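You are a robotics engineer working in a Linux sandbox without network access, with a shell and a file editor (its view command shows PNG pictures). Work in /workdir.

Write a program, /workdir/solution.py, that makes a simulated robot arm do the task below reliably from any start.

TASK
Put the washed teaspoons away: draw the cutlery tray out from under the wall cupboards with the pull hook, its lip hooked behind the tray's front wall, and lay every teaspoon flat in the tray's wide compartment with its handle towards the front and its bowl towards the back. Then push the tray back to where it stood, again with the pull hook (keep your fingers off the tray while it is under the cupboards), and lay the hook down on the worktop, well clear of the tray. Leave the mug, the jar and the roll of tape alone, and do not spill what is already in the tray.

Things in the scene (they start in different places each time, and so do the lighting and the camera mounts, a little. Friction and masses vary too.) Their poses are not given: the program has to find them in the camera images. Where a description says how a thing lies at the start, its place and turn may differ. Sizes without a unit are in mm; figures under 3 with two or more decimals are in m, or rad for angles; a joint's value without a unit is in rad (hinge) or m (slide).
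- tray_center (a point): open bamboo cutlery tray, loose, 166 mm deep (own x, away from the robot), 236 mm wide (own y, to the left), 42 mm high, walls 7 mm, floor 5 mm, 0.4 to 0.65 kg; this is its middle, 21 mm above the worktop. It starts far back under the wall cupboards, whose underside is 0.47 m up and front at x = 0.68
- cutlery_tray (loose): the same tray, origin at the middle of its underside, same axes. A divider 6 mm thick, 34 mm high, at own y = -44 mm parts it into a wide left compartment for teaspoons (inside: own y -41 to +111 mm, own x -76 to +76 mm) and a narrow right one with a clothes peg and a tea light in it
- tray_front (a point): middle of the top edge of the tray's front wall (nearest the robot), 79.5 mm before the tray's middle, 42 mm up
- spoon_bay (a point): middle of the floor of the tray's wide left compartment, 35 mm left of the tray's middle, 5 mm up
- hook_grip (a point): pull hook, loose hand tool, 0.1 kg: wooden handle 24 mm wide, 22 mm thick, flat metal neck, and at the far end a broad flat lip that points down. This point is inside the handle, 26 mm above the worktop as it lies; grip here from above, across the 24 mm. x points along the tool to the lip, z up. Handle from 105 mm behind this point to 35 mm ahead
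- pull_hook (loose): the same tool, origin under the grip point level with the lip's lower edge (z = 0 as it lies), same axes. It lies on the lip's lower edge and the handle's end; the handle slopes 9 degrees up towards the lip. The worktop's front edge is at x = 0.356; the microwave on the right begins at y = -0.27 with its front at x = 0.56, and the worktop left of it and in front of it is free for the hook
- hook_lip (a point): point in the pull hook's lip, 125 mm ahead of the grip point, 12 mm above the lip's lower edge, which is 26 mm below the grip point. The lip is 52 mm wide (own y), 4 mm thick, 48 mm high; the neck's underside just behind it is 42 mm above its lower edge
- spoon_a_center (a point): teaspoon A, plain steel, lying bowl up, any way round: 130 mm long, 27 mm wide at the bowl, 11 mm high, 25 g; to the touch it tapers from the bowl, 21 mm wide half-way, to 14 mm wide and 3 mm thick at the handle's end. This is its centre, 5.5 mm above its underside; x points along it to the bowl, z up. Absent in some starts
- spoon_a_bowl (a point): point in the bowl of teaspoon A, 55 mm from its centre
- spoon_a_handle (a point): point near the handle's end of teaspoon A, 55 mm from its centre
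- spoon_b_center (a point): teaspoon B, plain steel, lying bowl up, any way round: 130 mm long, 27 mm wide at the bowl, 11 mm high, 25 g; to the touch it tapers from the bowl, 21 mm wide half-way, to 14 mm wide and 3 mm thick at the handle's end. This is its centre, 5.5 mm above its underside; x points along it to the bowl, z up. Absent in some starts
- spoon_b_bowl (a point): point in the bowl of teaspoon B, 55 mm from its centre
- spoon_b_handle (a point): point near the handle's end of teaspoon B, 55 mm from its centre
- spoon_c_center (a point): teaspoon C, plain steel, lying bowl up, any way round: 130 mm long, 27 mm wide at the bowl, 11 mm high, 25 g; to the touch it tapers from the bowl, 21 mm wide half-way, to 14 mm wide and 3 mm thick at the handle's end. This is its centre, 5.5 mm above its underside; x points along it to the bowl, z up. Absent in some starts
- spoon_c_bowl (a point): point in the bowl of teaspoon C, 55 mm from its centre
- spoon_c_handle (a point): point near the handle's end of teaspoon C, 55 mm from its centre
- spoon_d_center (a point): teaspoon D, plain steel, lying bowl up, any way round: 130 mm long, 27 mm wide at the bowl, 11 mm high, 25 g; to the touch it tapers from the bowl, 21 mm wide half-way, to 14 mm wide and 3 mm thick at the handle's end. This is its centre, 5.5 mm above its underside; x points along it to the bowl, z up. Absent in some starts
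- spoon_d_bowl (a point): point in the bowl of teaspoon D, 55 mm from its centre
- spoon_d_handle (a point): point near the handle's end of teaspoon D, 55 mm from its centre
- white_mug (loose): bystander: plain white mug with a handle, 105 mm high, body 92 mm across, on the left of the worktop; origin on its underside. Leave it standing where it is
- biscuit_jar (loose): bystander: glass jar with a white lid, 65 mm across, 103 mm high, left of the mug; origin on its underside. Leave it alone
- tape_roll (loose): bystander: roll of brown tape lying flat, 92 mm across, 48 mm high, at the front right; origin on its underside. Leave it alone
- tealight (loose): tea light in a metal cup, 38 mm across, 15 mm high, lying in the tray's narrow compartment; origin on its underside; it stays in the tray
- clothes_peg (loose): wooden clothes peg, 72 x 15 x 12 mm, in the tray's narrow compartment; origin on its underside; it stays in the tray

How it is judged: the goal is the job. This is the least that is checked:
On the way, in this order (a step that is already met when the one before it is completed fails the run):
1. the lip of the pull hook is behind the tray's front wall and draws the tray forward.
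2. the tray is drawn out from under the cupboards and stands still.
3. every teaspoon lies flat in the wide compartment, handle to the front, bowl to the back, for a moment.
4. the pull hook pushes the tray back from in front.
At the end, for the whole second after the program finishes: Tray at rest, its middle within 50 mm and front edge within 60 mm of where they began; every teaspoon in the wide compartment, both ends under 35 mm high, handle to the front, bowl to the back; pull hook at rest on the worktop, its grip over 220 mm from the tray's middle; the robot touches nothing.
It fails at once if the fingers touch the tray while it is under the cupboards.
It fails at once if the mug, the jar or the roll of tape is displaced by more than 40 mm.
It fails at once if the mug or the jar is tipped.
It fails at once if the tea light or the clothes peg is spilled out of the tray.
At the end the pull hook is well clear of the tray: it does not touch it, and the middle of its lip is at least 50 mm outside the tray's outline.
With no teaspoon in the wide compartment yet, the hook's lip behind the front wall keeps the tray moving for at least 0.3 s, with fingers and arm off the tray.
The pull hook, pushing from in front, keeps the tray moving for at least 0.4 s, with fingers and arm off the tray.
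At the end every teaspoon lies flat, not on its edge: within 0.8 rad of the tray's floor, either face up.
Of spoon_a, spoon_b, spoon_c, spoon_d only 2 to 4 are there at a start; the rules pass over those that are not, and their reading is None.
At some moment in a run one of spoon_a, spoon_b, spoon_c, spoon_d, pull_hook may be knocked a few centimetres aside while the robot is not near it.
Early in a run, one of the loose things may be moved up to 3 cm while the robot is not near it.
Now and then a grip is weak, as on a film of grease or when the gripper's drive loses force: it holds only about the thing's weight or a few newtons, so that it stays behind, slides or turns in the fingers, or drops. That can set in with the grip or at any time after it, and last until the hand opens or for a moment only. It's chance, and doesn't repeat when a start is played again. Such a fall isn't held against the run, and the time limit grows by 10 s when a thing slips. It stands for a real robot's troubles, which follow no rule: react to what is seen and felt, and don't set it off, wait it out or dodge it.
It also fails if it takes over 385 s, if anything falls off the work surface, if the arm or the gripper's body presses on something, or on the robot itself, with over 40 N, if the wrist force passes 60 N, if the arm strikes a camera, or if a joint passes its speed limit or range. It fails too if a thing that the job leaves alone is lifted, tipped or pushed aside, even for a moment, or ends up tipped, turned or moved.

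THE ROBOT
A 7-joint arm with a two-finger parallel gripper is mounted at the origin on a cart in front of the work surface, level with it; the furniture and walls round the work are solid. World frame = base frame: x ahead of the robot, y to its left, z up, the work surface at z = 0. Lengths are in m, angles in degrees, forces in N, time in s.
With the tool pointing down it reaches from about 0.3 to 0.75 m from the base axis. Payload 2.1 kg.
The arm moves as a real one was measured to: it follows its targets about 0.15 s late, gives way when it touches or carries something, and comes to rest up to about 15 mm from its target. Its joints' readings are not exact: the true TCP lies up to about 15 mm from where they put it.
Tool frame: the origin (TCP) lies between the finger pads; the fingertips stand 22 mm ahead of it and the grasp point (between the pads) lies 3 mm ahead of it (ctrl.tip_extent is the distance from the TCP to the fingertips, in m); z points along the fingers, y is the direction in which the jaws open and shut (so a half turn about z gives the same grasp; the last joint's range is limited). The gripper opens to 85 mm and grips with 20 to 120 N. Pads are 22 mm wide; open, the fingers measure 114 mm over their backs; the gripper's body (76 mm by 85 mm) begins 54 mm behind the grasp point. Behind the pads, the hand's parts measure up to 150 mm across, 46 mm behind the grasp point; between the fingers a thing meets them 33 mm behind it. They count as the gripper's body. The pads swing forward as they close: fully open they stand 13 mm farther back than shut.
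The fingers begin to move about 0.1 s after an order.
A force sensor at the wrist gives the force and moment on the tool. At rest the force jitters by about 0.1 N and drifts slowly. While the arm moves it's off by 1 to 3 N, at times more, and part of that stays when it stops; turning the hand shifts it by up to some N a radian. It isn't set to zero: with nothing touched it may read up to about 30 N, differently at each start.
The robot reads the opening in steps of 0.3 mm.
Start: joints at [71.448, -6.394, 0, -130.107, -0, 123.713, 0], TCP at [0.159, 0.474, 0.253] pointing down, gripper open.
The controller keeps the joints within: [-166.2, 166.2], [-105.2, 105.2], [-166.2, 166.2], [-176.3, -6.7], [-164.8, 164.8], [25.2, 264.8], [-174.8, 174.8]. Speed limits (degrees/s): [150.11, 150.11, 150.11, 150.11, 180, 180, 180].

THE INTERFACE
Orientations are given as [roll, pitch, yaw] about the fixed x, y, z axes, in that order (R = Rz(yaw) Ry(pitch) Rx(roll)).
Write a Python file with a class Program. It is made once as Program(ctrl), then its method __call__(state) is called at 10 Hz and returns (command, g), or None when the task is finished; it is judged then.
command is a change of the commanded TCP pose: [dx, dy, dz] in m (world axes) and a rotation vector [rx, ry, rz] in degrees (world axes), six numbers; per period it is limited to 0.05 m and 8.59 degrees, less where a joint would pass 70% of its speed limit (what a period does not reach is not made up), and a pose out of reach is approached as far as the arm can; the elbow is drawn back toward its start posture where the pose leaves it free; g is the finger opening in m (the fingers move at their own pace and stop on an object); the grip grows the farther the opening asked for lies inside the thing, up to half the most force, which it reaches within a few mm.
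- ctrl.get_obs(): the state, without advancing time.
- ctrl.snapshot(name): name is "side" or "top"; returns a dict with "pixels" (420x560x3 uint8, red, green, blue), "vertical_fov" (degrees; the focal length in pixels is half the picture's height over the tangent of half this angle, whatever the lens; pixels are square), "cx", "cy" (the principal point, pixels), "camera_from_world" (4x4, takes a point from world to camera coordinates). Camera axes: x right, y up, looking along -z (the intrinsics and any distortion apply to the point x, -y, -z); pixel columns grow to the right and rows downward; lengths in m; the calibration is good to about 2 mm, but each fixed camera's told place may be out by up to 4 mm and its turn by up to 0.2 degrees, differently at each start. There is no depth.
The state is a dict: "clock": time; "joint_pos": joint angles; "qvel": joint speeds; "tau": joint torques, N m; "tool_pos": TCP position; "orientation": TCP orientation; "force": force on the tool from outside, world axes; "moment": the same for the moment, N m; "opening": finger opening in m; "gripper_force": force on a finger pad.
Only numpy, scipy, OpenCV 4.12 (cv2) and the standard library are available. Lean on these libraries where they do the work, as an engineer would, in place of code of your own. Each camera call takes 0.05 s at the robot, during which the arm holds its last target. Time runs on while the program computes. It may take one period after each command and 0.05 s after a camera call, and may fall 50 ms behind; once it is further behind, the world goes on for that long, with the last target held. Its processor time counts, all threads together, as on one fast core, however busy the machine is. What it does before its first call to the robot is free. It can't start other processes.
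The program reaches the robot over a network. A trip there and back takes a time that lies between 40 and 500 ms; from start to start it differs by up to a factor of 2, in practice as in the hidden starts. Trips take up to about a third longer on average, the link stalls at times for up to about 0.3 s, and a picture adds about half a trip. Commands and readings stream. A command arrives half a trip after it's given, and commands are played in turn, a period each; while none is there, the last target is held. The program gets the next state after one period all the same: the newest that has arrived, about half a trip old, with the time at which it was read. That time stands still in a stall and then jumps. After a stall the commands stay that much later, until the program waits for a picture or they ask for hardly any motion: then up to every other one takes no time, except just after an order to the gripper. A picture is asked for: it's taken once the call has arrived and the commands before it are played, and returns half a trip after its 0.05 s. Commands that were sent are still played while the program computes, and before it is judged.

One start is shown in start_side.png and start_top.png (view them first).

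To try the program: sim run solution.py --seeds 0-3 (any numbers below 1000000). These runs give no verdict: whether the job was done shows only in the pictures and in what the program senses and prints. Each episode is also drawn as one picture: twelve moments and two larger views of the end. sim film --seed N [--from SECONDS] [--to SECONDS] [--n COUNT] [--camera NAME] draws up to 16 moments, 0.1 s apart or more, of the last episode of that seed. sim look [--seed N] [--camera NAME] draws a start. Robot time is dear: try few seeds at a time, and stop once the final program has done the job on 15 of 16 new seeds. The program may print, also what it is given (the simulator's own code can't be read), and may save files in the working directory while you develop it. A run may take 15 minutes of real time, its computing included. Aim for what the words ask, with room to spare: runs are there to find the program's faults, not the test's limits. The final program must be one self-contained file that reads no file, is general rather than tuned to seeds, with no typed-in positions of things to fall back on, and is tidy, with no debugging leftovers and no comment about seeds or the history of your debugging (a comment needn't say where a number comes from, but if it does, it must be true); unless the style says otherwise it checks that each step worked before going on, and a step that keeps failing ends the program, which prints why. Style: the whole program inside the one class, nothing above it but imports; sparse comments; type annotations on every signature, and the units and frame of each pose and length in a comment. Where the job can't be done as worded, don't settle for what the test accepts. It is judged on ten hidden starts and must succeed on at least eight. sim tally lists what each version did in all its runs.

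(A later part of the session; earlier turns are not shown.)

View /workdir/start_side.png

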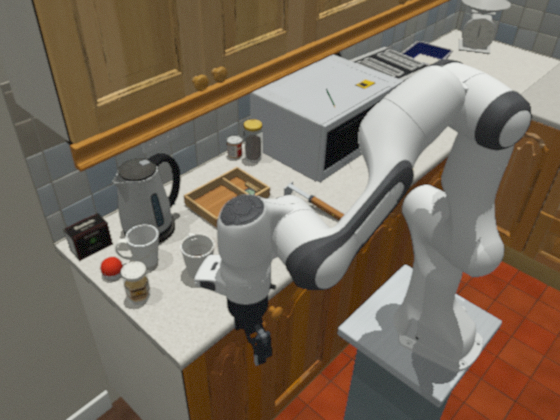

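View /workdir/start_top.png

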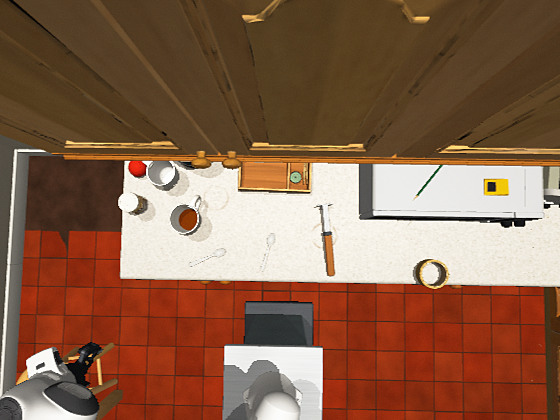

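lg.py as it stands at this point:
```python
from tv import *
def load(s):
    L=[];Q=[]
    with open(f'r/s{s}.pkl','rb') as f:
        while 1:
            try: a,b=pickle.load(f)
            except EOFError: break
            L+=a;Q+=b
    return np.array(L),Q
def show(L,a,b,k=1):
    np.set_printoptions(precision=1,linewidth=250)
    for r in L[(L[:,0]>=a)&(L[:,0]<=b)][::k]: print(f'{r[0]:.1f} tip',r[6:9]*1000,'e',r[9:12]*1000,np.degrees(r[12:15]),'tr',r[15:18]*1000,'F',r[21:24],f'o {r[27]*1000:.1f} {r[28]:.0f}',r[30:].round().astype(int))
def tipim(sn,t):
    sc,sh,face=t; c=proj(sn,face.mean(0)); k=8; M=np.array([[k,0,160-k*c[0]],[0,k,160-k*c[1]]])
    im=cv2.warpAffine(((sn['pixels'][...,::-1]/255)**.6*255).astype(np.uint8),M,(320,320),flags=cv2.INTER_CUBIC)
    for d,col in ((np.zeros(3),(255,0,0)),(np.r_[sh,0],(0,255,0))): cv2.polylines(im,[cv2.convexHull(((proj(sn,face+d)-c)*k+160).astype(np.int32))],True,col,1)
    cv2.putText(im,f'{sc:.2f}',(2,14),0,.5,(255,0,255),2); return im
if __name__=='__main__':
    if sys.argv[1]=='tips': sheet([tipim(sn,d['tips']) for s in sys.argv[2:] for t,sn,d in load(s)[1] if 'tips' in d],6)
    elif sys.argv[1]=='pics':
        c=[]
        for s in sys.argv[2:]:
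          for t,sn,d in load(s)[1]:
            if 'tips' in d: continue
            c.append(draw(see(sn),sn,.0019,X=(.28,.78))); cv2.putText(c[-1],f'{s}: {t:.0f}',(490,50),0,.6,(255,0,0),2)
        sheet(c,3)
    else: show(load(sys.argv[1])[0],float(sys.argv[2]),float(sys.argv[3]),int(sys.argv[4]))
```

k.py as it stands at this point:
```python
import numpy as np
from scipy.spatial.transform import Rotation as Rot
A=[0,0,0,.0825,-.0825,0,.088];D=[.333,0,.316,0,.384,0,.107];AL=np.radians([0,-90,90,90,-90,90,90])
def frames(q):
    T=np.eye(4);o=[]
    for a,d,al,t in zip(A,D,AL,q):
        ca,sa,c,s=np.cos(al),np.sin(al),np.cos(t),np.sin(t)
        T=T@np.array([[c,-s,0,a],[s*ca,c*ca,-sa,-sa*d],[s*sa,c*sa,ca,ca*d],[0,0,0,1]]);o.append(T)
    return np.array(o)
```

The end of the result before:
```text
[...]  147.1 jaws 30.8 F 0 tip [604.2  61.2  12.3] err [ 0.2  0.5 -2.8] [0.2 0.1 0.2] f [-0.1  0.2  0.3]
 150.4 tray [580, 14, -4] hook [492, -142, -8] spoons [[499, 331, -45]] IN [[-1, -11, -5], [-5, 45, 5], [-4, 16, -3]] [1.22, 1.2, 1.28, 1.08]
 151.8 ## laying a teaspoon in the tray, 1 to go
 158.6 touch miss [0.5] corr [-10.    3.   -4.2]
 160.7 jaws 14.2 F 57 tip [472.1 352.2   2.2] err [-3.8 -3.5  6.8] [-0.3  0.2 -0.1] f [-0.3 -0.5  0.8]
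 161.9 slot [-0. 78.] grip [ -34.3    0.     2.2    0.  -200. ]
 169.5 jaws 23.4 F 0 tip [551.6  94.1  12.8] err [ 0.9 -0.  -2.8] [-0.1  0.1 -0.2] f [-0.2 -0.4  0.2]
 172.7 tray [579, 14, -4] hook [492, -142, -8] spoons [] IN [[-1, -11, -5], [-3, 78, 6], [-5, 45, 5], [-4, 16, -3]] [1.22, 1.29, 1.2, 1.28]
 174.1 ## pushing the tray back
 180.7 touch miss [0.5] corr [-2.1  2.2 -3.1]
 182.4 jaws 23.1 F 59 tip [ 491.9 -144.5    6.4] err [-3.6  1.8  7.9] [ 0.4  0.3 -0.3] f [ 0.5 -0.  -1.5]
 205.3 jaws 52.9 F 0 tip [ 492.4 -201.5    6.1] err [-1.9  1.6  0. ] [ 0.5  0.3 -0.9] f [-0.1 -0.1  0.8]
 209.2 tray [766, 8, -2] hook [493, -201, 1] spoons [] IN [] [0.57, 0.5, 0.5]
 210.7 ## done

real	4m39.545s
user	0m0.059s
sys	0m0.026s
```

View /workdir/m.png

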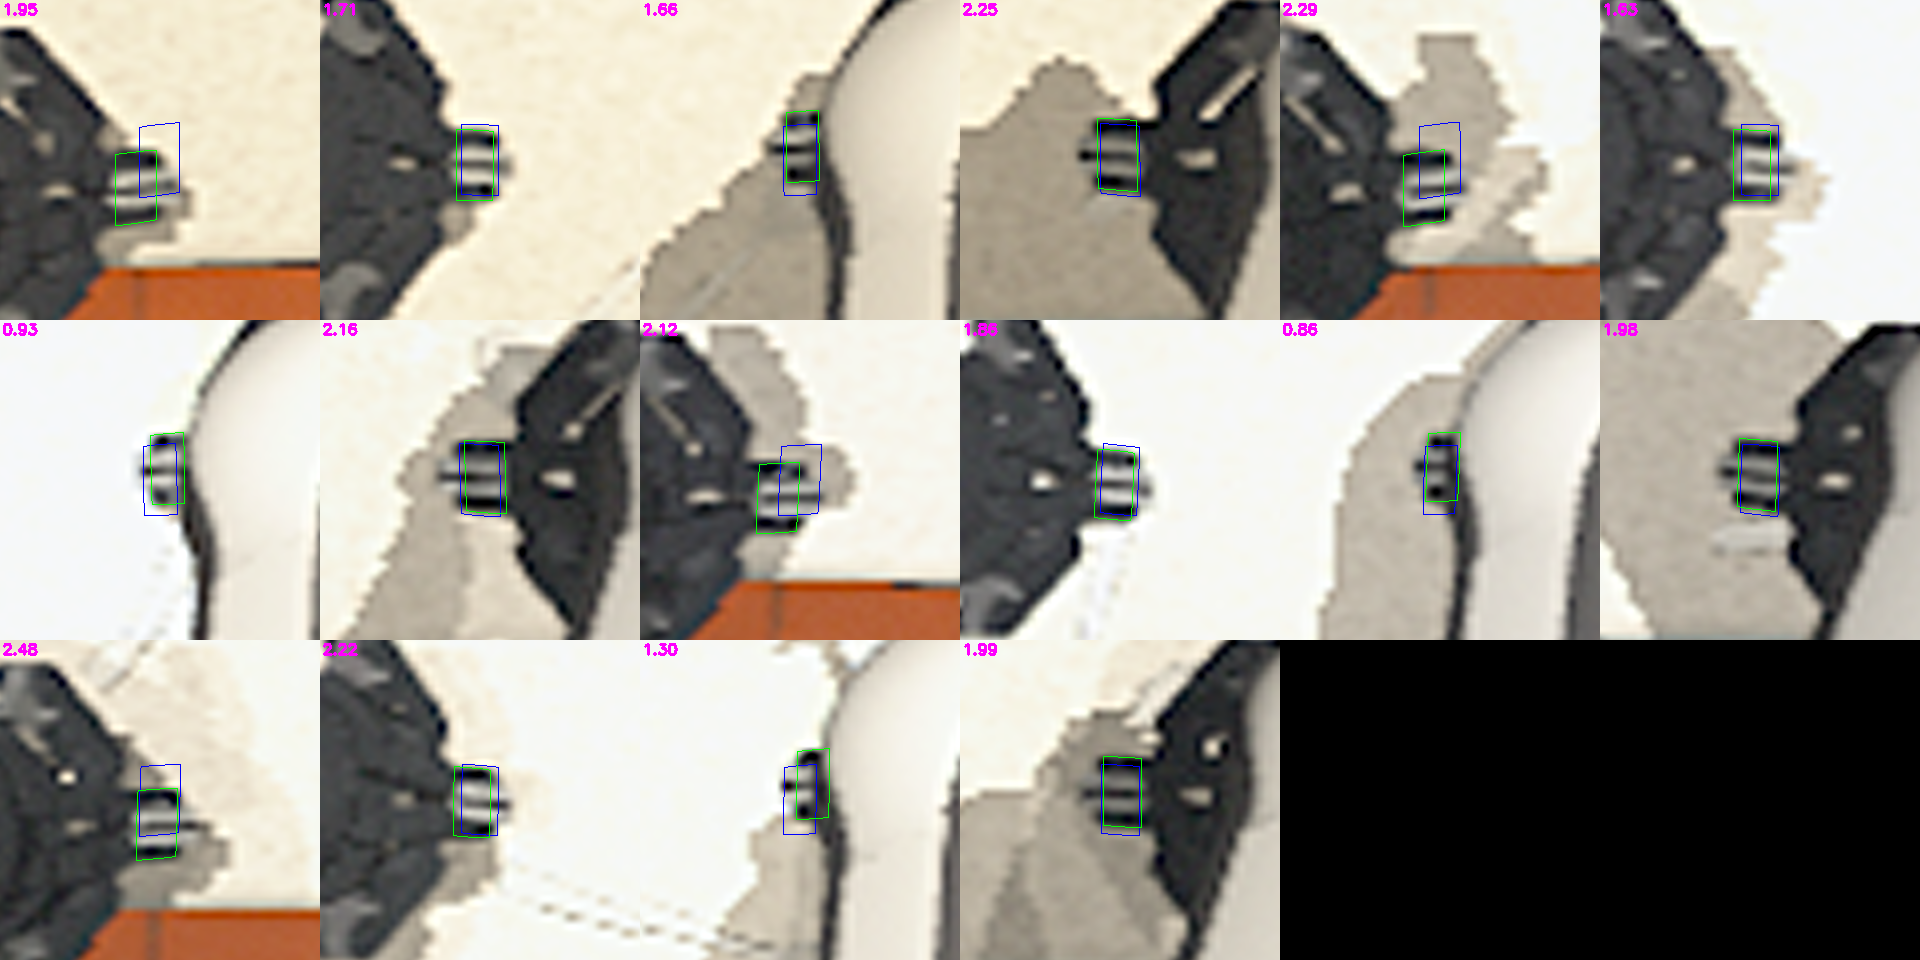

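```bash
cd /workdir; python3 lg.py 4 52 68 6; echo; python3 lg.py 4 175.5 200 6
```

View /workdir/pics/film_13_4.png

```text
52.1 tip [ 542.6 -107.8  117.5] e [ 18.2 111.7   5.3] [ 0.4  2.8 -5.8] tr [ 1.9 -0.6  0.2] F [ 0.4 -0.3  1.1] o 23.4 59 [ -16    7    4 -138    6  157  -19]
52.7 tip [565.6  22.3 119.6] e [ 48.2   6.5 -48.6] [-0.4  1.7 -2.1] tr [ 0.8 -0.3  0.1] F [-0.4  1.3 -1. ] o 23.4 59 [  -6    8    7 -134   -4  155    8]
53.3 tip [611.   30.5  66.6] e [ 3.7 -1.6  3.4] [-0.6 -0.3 -0.8] tr [ 1.3 -0.5  0.1] F [0. 0. 0.] o 23.4 59 [  -3   22    5 -123   -6  155   11]
53.9 tip [612.6  28.8  67.4] e [2.1 0.  1.9] [-0.2 -0.2 -0.9] tr [ 3.1 -1.1  0.1] F [-0.6  0.1 -0. ] o 23.4 59 [  -2   22    4 -123   -6  155   11]
54.5 tip [613.3  28.   67.7] e [ 1.4  0.8 -3.4] [ 0.2 -0.1 -0.5] tr [ 3.4 -0.9  0.1] F [0.2 0.1 0.1] o 23.4 59 [  -1   22    3 -123   -6  155   12]
55.0 tip [611.5  27.2  63.2] e [  3.2   1.6 -14. ] [ 0.5 -0.5 -0.4] tr [4.8 0.  0.1] F [ 0.5 -0.1 -0.3] o 23.4 59 [   0   22    2 -123   -6  155   12]
55.7 tip [612.4  27.7  46.5] e [  2.3   1.1 -12.3] [ 0.4 -0.4 -0.2] tr [7.1 1.1 0.1] F [-0.  -0.2  0.2] o 23.4 59 [   0   24    1 -123   -6  157   12]
56.3 tip [614.4  28.8  32.2] e [ 0.3  0.  -6.9] [ 0.  -0.1  0.1] tr [7.8 1.4 0.1] F [0.7 0.  0.2] o 23.4 59 [   1   26    1 -122   -5  159   12]
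56.9 tip [615.9  29.2  24.9] e [-7.4  0.2 -0.4] [-0.1  0.1  0.3] tr [ 7.9  1.3 -0.3] F [ 0.3 -0.3  0.2] o 23.4 59 [   1   27    1 -122   -5  159   12]
57.5 tip [614.4  30.2  22.5] e [-34.5   0.2   3.3] [-0.   0.3  0.9] tr [7.9 1.6 0.7] F [ 0.3 -0.4  0.7] o 23.4 59 [   1   27    0 -122   -5  160   12]
58.1 tip [589.8  31.3  19.4] e [-39.8  -2.6   7.8] [0.  0.5 1.9] tr [7.9 1.  6.3] F [ 0.4 -0.4  0.2] o 23.4 59 [   2   25    0 -127   -5  162   12]
58.7 tip [562.8  29.7  27.2] e [-42.7  -2.9   1.3] [0.2 0.6 2.6] tr [7.9 0.  8.9] F [ 2.   0.  -0.2] o 23.4 59 [   2   21    0 -132   -5  162   12]
59.3 tip [532.3  26.1  31.3] e [-42.1  -1.1  -1.4] [0.3 0.1 2. ] tr [ 7.9 -0.6  8.2] F [ 1.7 -0.3 -0. ] o 23.4 59 [   2   17    0 -137   -4  162    9]
59.8 tip [504.1  22.7  32.4] e [-43.8   0.5  -1.2] [0.2 0.  1.5] tr [ 7.9 -0.5  7.1] F [ 2.  -0.8  0.5] o 23.4 59 [   1   14    0 -142   -3  163    7]
60.5 tip [472.5  21.4  33.2] e [-42.2   0.4  -0.7] [-0.1  0.1  0.9] tr [ 7.9 -0.2  6.3] F [ 1.7 -0.2  1. ] o 23.4 59 [   1   10    1 -148   -1  165    4]
61.0 tip [443.1  20.5  34. ] e [-42.7   0.   -0.2] [-0.2  0.   0.5] tr [ 7.9 -0.1  5.9] F [2.2 0.2 0.6] o 23.4 59 [   1    7    1 -153   -1  165    3]
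61.6 tip [413.8  19.1  35. ] e [-27.8   0.9  -0.8] [-0.1 -0.4  0.1] tr [7.9 0.1 5.4] F [ 2.4 -0.4  1.3] o 23.4 59 [   1    3    1 -157    0  166    2]
62.7 tip [396.3  18.4  35.7] e [-6.6  1.6 -1.6] [-0.1 -0.6 -0.1] tr [7.9 0.1 5.4] F [ 1.8 -0.3 -0. ] o 23.4 59 [   1    1    1 -160    0  167    2]
63.4 tip [396.9  18.5  36. ] e [ 7.1  1.5 15.7] [-0.1 -0.8 -0.1] tr [7.9 0.1 5.4] F [-0.1 -0.6 -0. ] o 23.4 59 [   1    1    1 -160    0  167    2]
63.9 tip [416.5  19.2  52.9] e [-12.5   0.8  24.1] [-0.1  1.3 -0.1] tr [7.9 0.1 5.4] F [ 0.6 -0.6  0.3] o 23.4 59 [   1    0    1 -159    0  166    2]
64.5 tip [416.4  18.6  78.7] e [-10.   -3.9  24.5] [ 0.   1.1 -0.3] tr [7.9 0.1 5.4] F [ 0.5 -0.   0.5] o 23.4 59 [   1   -5    1 -159    0  161    2]
65.1 tip [422.5  12.8 106.4] e [  33.4 -104.    23.6] [-0.  -1.3 -4.2] tr [3. 0. 2.] F [-0.7  0.7 -0.2] o 23.4 59 [   1   -9    0 -157    0  156    1]
65.7 tip [ 458.9 -105.2  136.3] e [ 42.4 -83.4 -41.2] [ 0.2 -1.4 -3.1] tr [1.1 0.  0.8] F [-1.4  0.2  0.4] o 23.4 59 [  -6   -7   -8 -150    0  153   -9]
66.4 tip [ 494.1 -189.1   85.3] e [  8.7  -2.8 -15.3] [-0.  -1.1  0.3] tr [1.1 0.  0.8] F [ 0.7  0.3 -0.3] o 23.4 59 [ -11    9  -10 -140   10  158  -21]
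66.9 tip [ 499.1 -190.8   68.1] e [ 3.7 -1.1 -0.1] [-0.1 -0.9  0.5] tr [ 3.2 -0.7  1.4] F [ 0.2 -0.1 -0.3] o 23.4 59 [ -14   12   -7 -139   11  161  -22]
67.5 tip [ 501.2 -190.9   67.8] e [  1.7  -1.1 -34. ] [-0.3 -0.4  0.2] tr [ 5.  -1.6  1.4] F [ 0.   0.1 -0.1] o 23.4 59 [ -16   12   -5 -139   11  161  -22]

175.5 tip [ 497.3 -191.7   11.7] e [-0.2 -0.7 -9.9] [-0.3  0.3  0. ] tr [ 5.2 -2.7  0.6] F [-0.6  0.3  0.5] o 60.0 0 [ -21   20    1 -139   15  170  -27]
176.2 tip [ 496.6 -192.5    2.3] e [ 0.5  0.2 -9.6] [ 0.   0.  -0.8] tr [ 5.4 -2.8  0.6] F [-0.2 -0.1  0.1] o 60.0 0 [ -22   21    1 -139   14  171  -27]
176.7 tip [ 496.9 -193.1   -3.5] e [0.3 0.7 0. ] [ 0.2 -0.  -0.9] tr [ 5.7 -2.5  0.6] F [-3.2  1.3  6.2] o 60.0 3 [ -23   22    2 -139   13  172  -27]
177.3 tip [ 497.5 -193.3   -3.2] e [-0.4  0.9  8.1] [ 0.2  0.  -0.2] tr [ 5.7 -2.5  0.6] F [-4.   1.   3.4] o 60.0 2 [ -24   22    2 -139   12  172  -25]
177.9 tip [ 503.3 -195.6    1.8] e [-6.1  3.2  7.7] [ 0.6  0.6 -0.4] tr [ 5.7 -2.5  0.6] F [-0.5  0.5 -0.3] o 60.0 0 [ -24   22    3 -138   11  172  -24]
178.5 tip [ 505.9 -196.6    6.4] e [-8.8  4.2  3.1] [ 0.8  1.  -0.4] tr [ 5.7 -2.5  0.6] F [-0.2  0.2 -1.3] o 23.4 59 [ -24   22    3 -138   10  172  -24]
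179.1 tip [ 505.9 -196.8    6.5] e [-8.8  4.4 19.6] [ 0.8  1.  -0.3] tr [ 5.7 -2.5  0.6] F [-0.6  0.3 -0.7] o 23.7 17 [ -25   22    3 -138    9  172  -23]
179.7 tip [ 512.2 -198.7   24.9] e [-15.    6.3  24.7] [ 1.1  1.9 -0.3] tr [ 5.7 -2.5  0.6] F [ 0.1  0.2 -1.2] o 23.1 63 [ -25   19    3 -138    9  170  -22]
180.3 tip [ 509.7 -197.1   45.4] e [-15.2   9.3  50.5] [ 0.8  1.8 -0.2] tr [ 5.7 -2.5  0.6] F [-0.9  0.1 -1.2] o 23.1 63 [ -25   16    3 -139    8  168  -22]
180.9 tip [ 511.1 -192.2   99. ] e [-74.7 102.7  31. ] [0.8 4.5 3.1] tr [ 2.1 -1.   0.2] F [ 1.5 -0.7 -0.3] o 23.1 63 [ -25    8    3 -139    7  160  -21]
181.5 tip [437.9 -73.3 122.5] e [-63.5  88.9 -16.6] [-0.3  2.8  2.3] tr [ 0.8 -0.4  0.1] F [-0.5 -1.4 -0.7] o 23.1 63 [ -19   -9    8 -154    6  154  -13]
182.1 tip [368.8  15.1 102.5] e [  1.4   7.5 -29.9] [ 0.5 -0.9 -1.2] tr [ 0.7 -0.3  0.1] F [-1.   0.6 -0.1] o 23.1 63 [ -10  -17   14 -164    7  153   -4]
182.7 tip [365.3  20.6  70.9] e [4.9 2.  1.7] [-0.  -0.8 -1. ] tr [2.7 0.5 0.8] F [-0.5 -0.3 -0.8] o 23.1 63 [ -10  -11   14 -166    7  160   -3]
183.3 tip [367.9  21.6  72.3] e [2.3 1.  0.3] [-0.1 -0.4 -0.4] tr [5.2 1.6 0.9] F [-0.1 -0.   0.2] o 23.1 63 [ -10  -11   14 -165    7  160   -3]
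183.9 tip [370.   23.2  73.2] e [ 0.3 -0.6 -0.6] [-0.   0.   0.1] tr [5.6 1.7 0.9] F [0.  0.1 0. ] o 23.1 63 [ -10  -11   14 -165    7  161   -1]
184.5 tip [370.4  23.4  73. ] e [ -0.2  -0.8 -15.4] [0.1 0.1 0.2] tr [5.6 1.1 0.9] F [-0.4  0.2 -0.1] o 23.1 63 [  -9  -11   14 -165    6  161   -1]
185.2 tip [370.1  23.1  57.3] e [  0.1  -0.5 -14.7] [ 0. -0.  0.] tr [5.6 0.7 0.9] F [-0.4 -0.   0.2] o 23.1 63 [  -9   -7   14 -165    5  164    0]
185.8 tip [369.7  23.2  42.6] e [  0.6  -0.6 -13. ] [ 0. -0. -0.] tr [5.8 0.3 0.9] F [-0.6  0.4  0.2] o 23.1 63 [  -9   -4   13 -165    2  167    2]
186.3 tip [370.   21.4  30.4] e [ 0.2  1.2 -3.8] [ 0.1 -0.   0. ] tr [6.4 0.3 0.9] F [-0.1  0.3  0.4] o 23.1 63 [  -9   -1   12 -165   -1  170    4]
186.9 tip [370.6  21.8  28. ] e [ 0.8  0.8 -2.2] [0. 0. 0.] tr [6.2 1.  0.3] F [-0.3  0.2 -0. ] o 23.1 63 [  -7    0   10 -165   -1  170    4]
187.5 tip [373.1  22.5  27.5] e [22.   0.5 -0.2] [-0.   0.1 -0.2] tr [ 6.2  1.1 -0.4] F [-0.6  0.3 -0.2] o 23.1 63 [  -6    0    9 -165   -2  171    4]
188.2 tip [399.8  24.7  27.6] e [25.2  0.  -1.5] [-0.2  0.5 -0.7] tr [ 6.2  1.2 -1.2] F [-2.3  0.4  0.4] o 23.1 63 [  -5    3    7 -161   -3  171    5]
188.7 tip [429.1  27.2  25.7] e [25.8 -0.8 -0.9] [-0.4  0.7 -0.7] tr [ 6.2  0.9 -1.8] F [-2.3  0.1  1.1] o 23.1 63 [  -4    7    5 -156   -4  171    7]
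189.3 tip [460.9  29.4  24.2] e [23.9 -1.3 -0.7] [-0.3  0.2 -0.6] tr [ 6.2  0.4 -2.3] F [-3.5  0.6  0.5] o 23.1 63 [  -2   10    4 -151   -5  169    9]
189.9 tip [491.1  30.9  22.7] e [23.7 -1.3 -0.6] [-0.2 -0.1 -0.6] tr [ 6.2 -0.2 -2.5] F [-2.5  0.   1.7] o 23.1 63 [   0   14    2 -145   -5  167   10]
190.5 tip [520.6  31.9  21.4] e [24.1 -1.  -0.6] [-0.1 -0.1 -0.7] tr [ 6.2 -0.6 -2.8] F [-3.2 -0.3  1.6] o 23.1 64 [   1   17    1 -140   -5  166   11]
191.1 tip [549.8  32.6  20. ] e [24.1 -0.7 -0.5] [ 0.1 -0.1 -0.8] tr [ 6.2 -1.  -3. ] F [-2.3  0.5  2. ] o 23.1 64 [   2   20    0 -135   -5  165   12]
191.7 tip [577.6  32.9  18.5] e [ 4.5 -0.7  0.7] [ 0.2  0.4 -0.2] tr [ 6.2 -1.2 -3. ] F [-2.8  0.1  2.6] o 23.1 64 [   3   24   -1 -130   -5  164   13]
192.3 tip [586.4  32.6  18.1] e [-14.1   0.6   2.7] [0.3 0.8 0.1] tr [ 6.2 -1.2 -3. ] F [-2.8  0.8  2.6] o 23.1 64 [   3   25   -1 -128   -5  163   13]
192.9 tip [586.   32.7  17.9] e [-43.1   3.6   7.9] [0.5 1.4 0.1] tr [ 3.3 -0.6 -1.6] F [ 0.3 -0.1  3.1] o 23.1 64 [   3   25   -1 -128   -5  163   13]
193.6 tip [551.5  34.5  21.3] e [-9.2  1.8 35.8] [ 0.5 -0.2 -0.2] tr [ 3.3 -0.6 -1.6] F [-0.2  0.2  1.5] o 23.1 64 [   4   21   -1 -134   -5  163   13]
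194.2 tip [559.6  34.   67.3] e [-29.9 -67.7  62.5] [0.5 0.4 1.9] tr [ 1.7 -0.3 -0.8] F [-0.7  0.9 -0.7] o 23.1 63 [   4   15   -1 -134   -5  159   13]
194.7 tip [533.8 -62.4 125.3] e [ -27.8 -102.6  -10.6] [ 0.9 -1.3  4.7] tr [ 0.6 -0.1 -0.3] F [ 0.5  0.2 -0.6] o 23.1 63 [  -2    4   -5 -138    0  152   -2]
195.3 tip [ 500.9 -171.6  113.1] e [  2.3  -8.4 -43.1] [-0.1 -1.4  1.4] tr [ 0.5 -0.1 -0.3] F [-0.2  0.   1.9] o 23.1 63 [ -12    5   -9 -139    9  153  -26]
195.9 tip [ 499. -179.   66.] e [ 4.2 -1.   4. ] [ 0.  -1.2  0.6] tr [ 1.6 -0.4  0.7] F [-0.2  0.2  0.1] o 23.1 63 [ -14   11   -6 -139   14  160  -32]
196.5 tip [ 500.6 -179.1   66.6] e [  2.6  -0.9 -13.1] [-0.1 -0.8  0.6] tr [ 4.2 -1.1  1.2] F [ 0.2  0.5 -0.1] o 23.1 63 [ -16   11   -4 -139   14  160  -32]
197.1 tip [ 502.1 -179.1   52.9] e [  1.2  -0.9 -26.2] [-0.2 -0.2 -0.1] tr [ 5.1 -1.6  1.2] F [-0.4 -0.4 -0.1] o 23.1 63 [ -19   14   -1 -139   15  163  -34]
197.7 tip [ 501.9 -179.4   26.8] e [ 1.4 -0.6 -2.3] [ 0.   0.2 -0.2] tr [ 5.4 -1.8  1.2] F [0. 0. 0.] o 23.1 63 [ -21   17    1 -139   16  167  -35]
198.3 tip [ 502.4 -178.8   25.7] e [  0.8  -1.2 -13.2] [-0.2  0.4 -0.1] tr [ 6.  -2.4  1.2] F [ 0.3 -0.1  0.5] o 23.1 63 [ -23   18    3 -139   16  167  -35]
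198.9 tip [ 504.4 -179.8   14.6] e [-1.2 -0.2 -9.7] [-0.1  0.5  0. ] tr [ 6.3 -3.2  1.2] F [-0.4  0.2  2.6] o 23.1 64 [ -23   20    4 -139   16  169  -35]
199.6 tip [ 506.9 -182.3   12.8] e [-3.6  2.3  0.7] [ 0.5  0.9 -0.7] tr [ 6.  -3.1  1.2] F [-0.  -0.2  1.8] o 24.4 0 [ -24   20    4 -138   15  170  -35]
```

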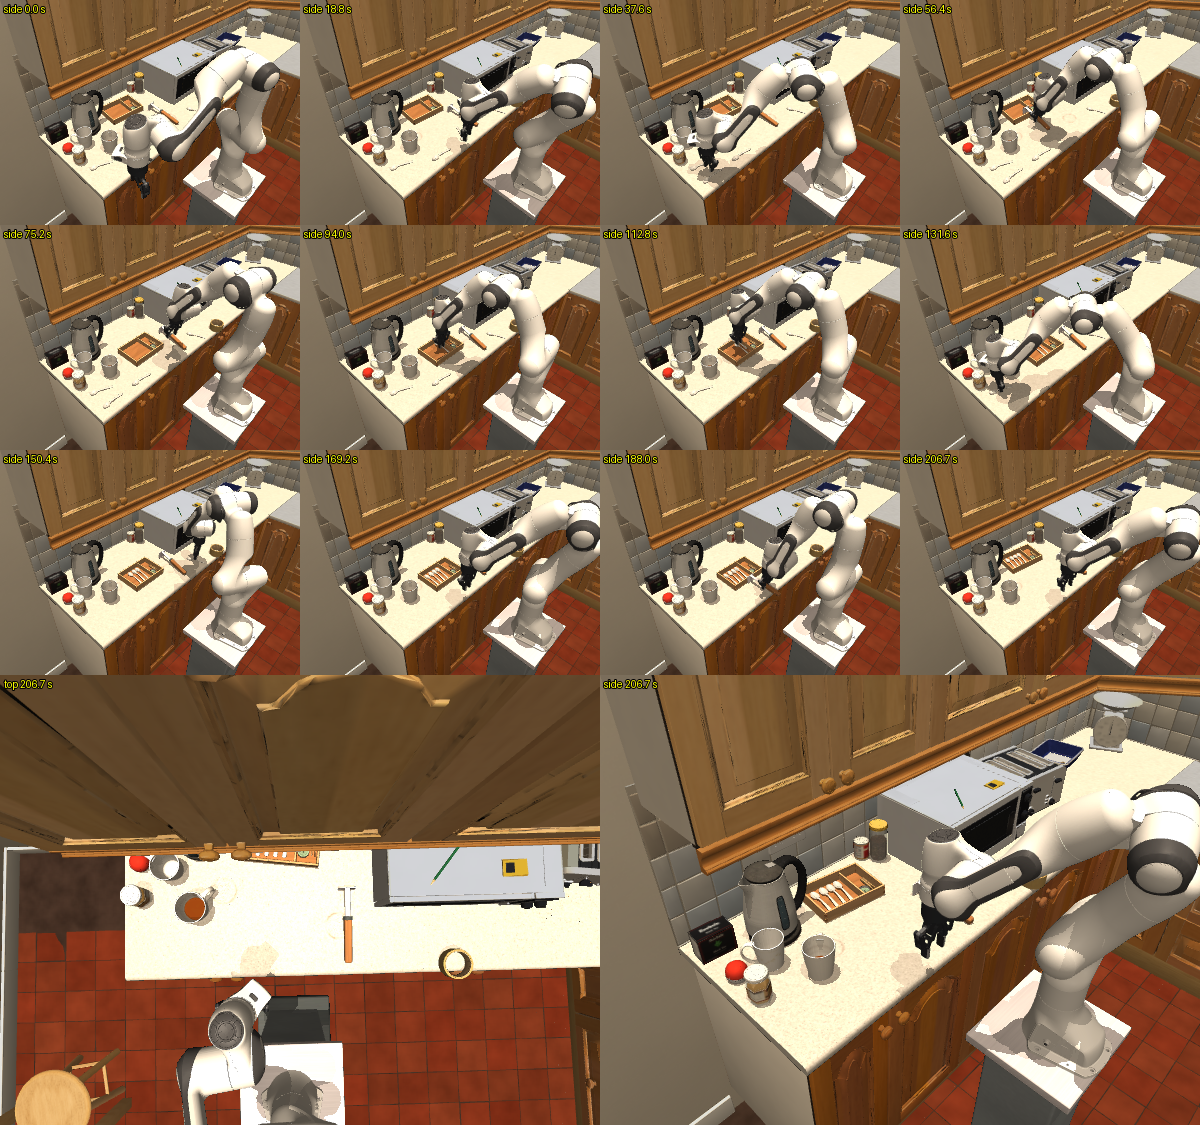

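```bash
cd /workdir; cat > id.py <<'E'
from lg import *
from k import frames
X=[];Y=[]
for s in (0,1,4,12,16):
    L,_=load(s); q=np.radians(L[:,30:37]); S=np.zeros(7)
    for i in range(1,len(L)):
        S=np.clip(S+(q[i]-q[i-1])/.0008,-1,1)
        if i>8 and np.ptp(L[i-6:i+1,1:6],axis=0).max()<1e-4 and np.linalg.norm(L[i,21:24])<2 and np.linalg.norm(L[i,6:9]-L[i-2,6:9])<.001:
            F=frames(q[i]); J=np.vstack([np.cross(F[:,:3,2],L[i,6:9]-F[:,:3,3]).T,.3*F[:,:3,2].T])
            X.append(np.hstack([J*S,J[:,[1,3,5]]]));Y.append((L[i,9:15]+L[i-5,15:21])*[1,1,1,.3,.3,.3])
X=np.array(X);Y=np.array(Y); d=np.linalg.lstsq(X.reshape(-1,10),Y.ravel())[0]
np.set_printoptions(precision=4);print(len(X),d,Y.std(0)*1000,(Y-X@d).std(0)*1000)
E
python3 id.py
```

```text
199 [-0.     -0.0022  0.0001 -0.0013  0.0031  0.0109  0.0154  0.0023  0.004  -0.0036] [3.1223 1.5225 1.5805 1.8268 2.7448 3.8679] [2.5587 1.1083 2.2749 1.5495 2.2498 1.9877]
```

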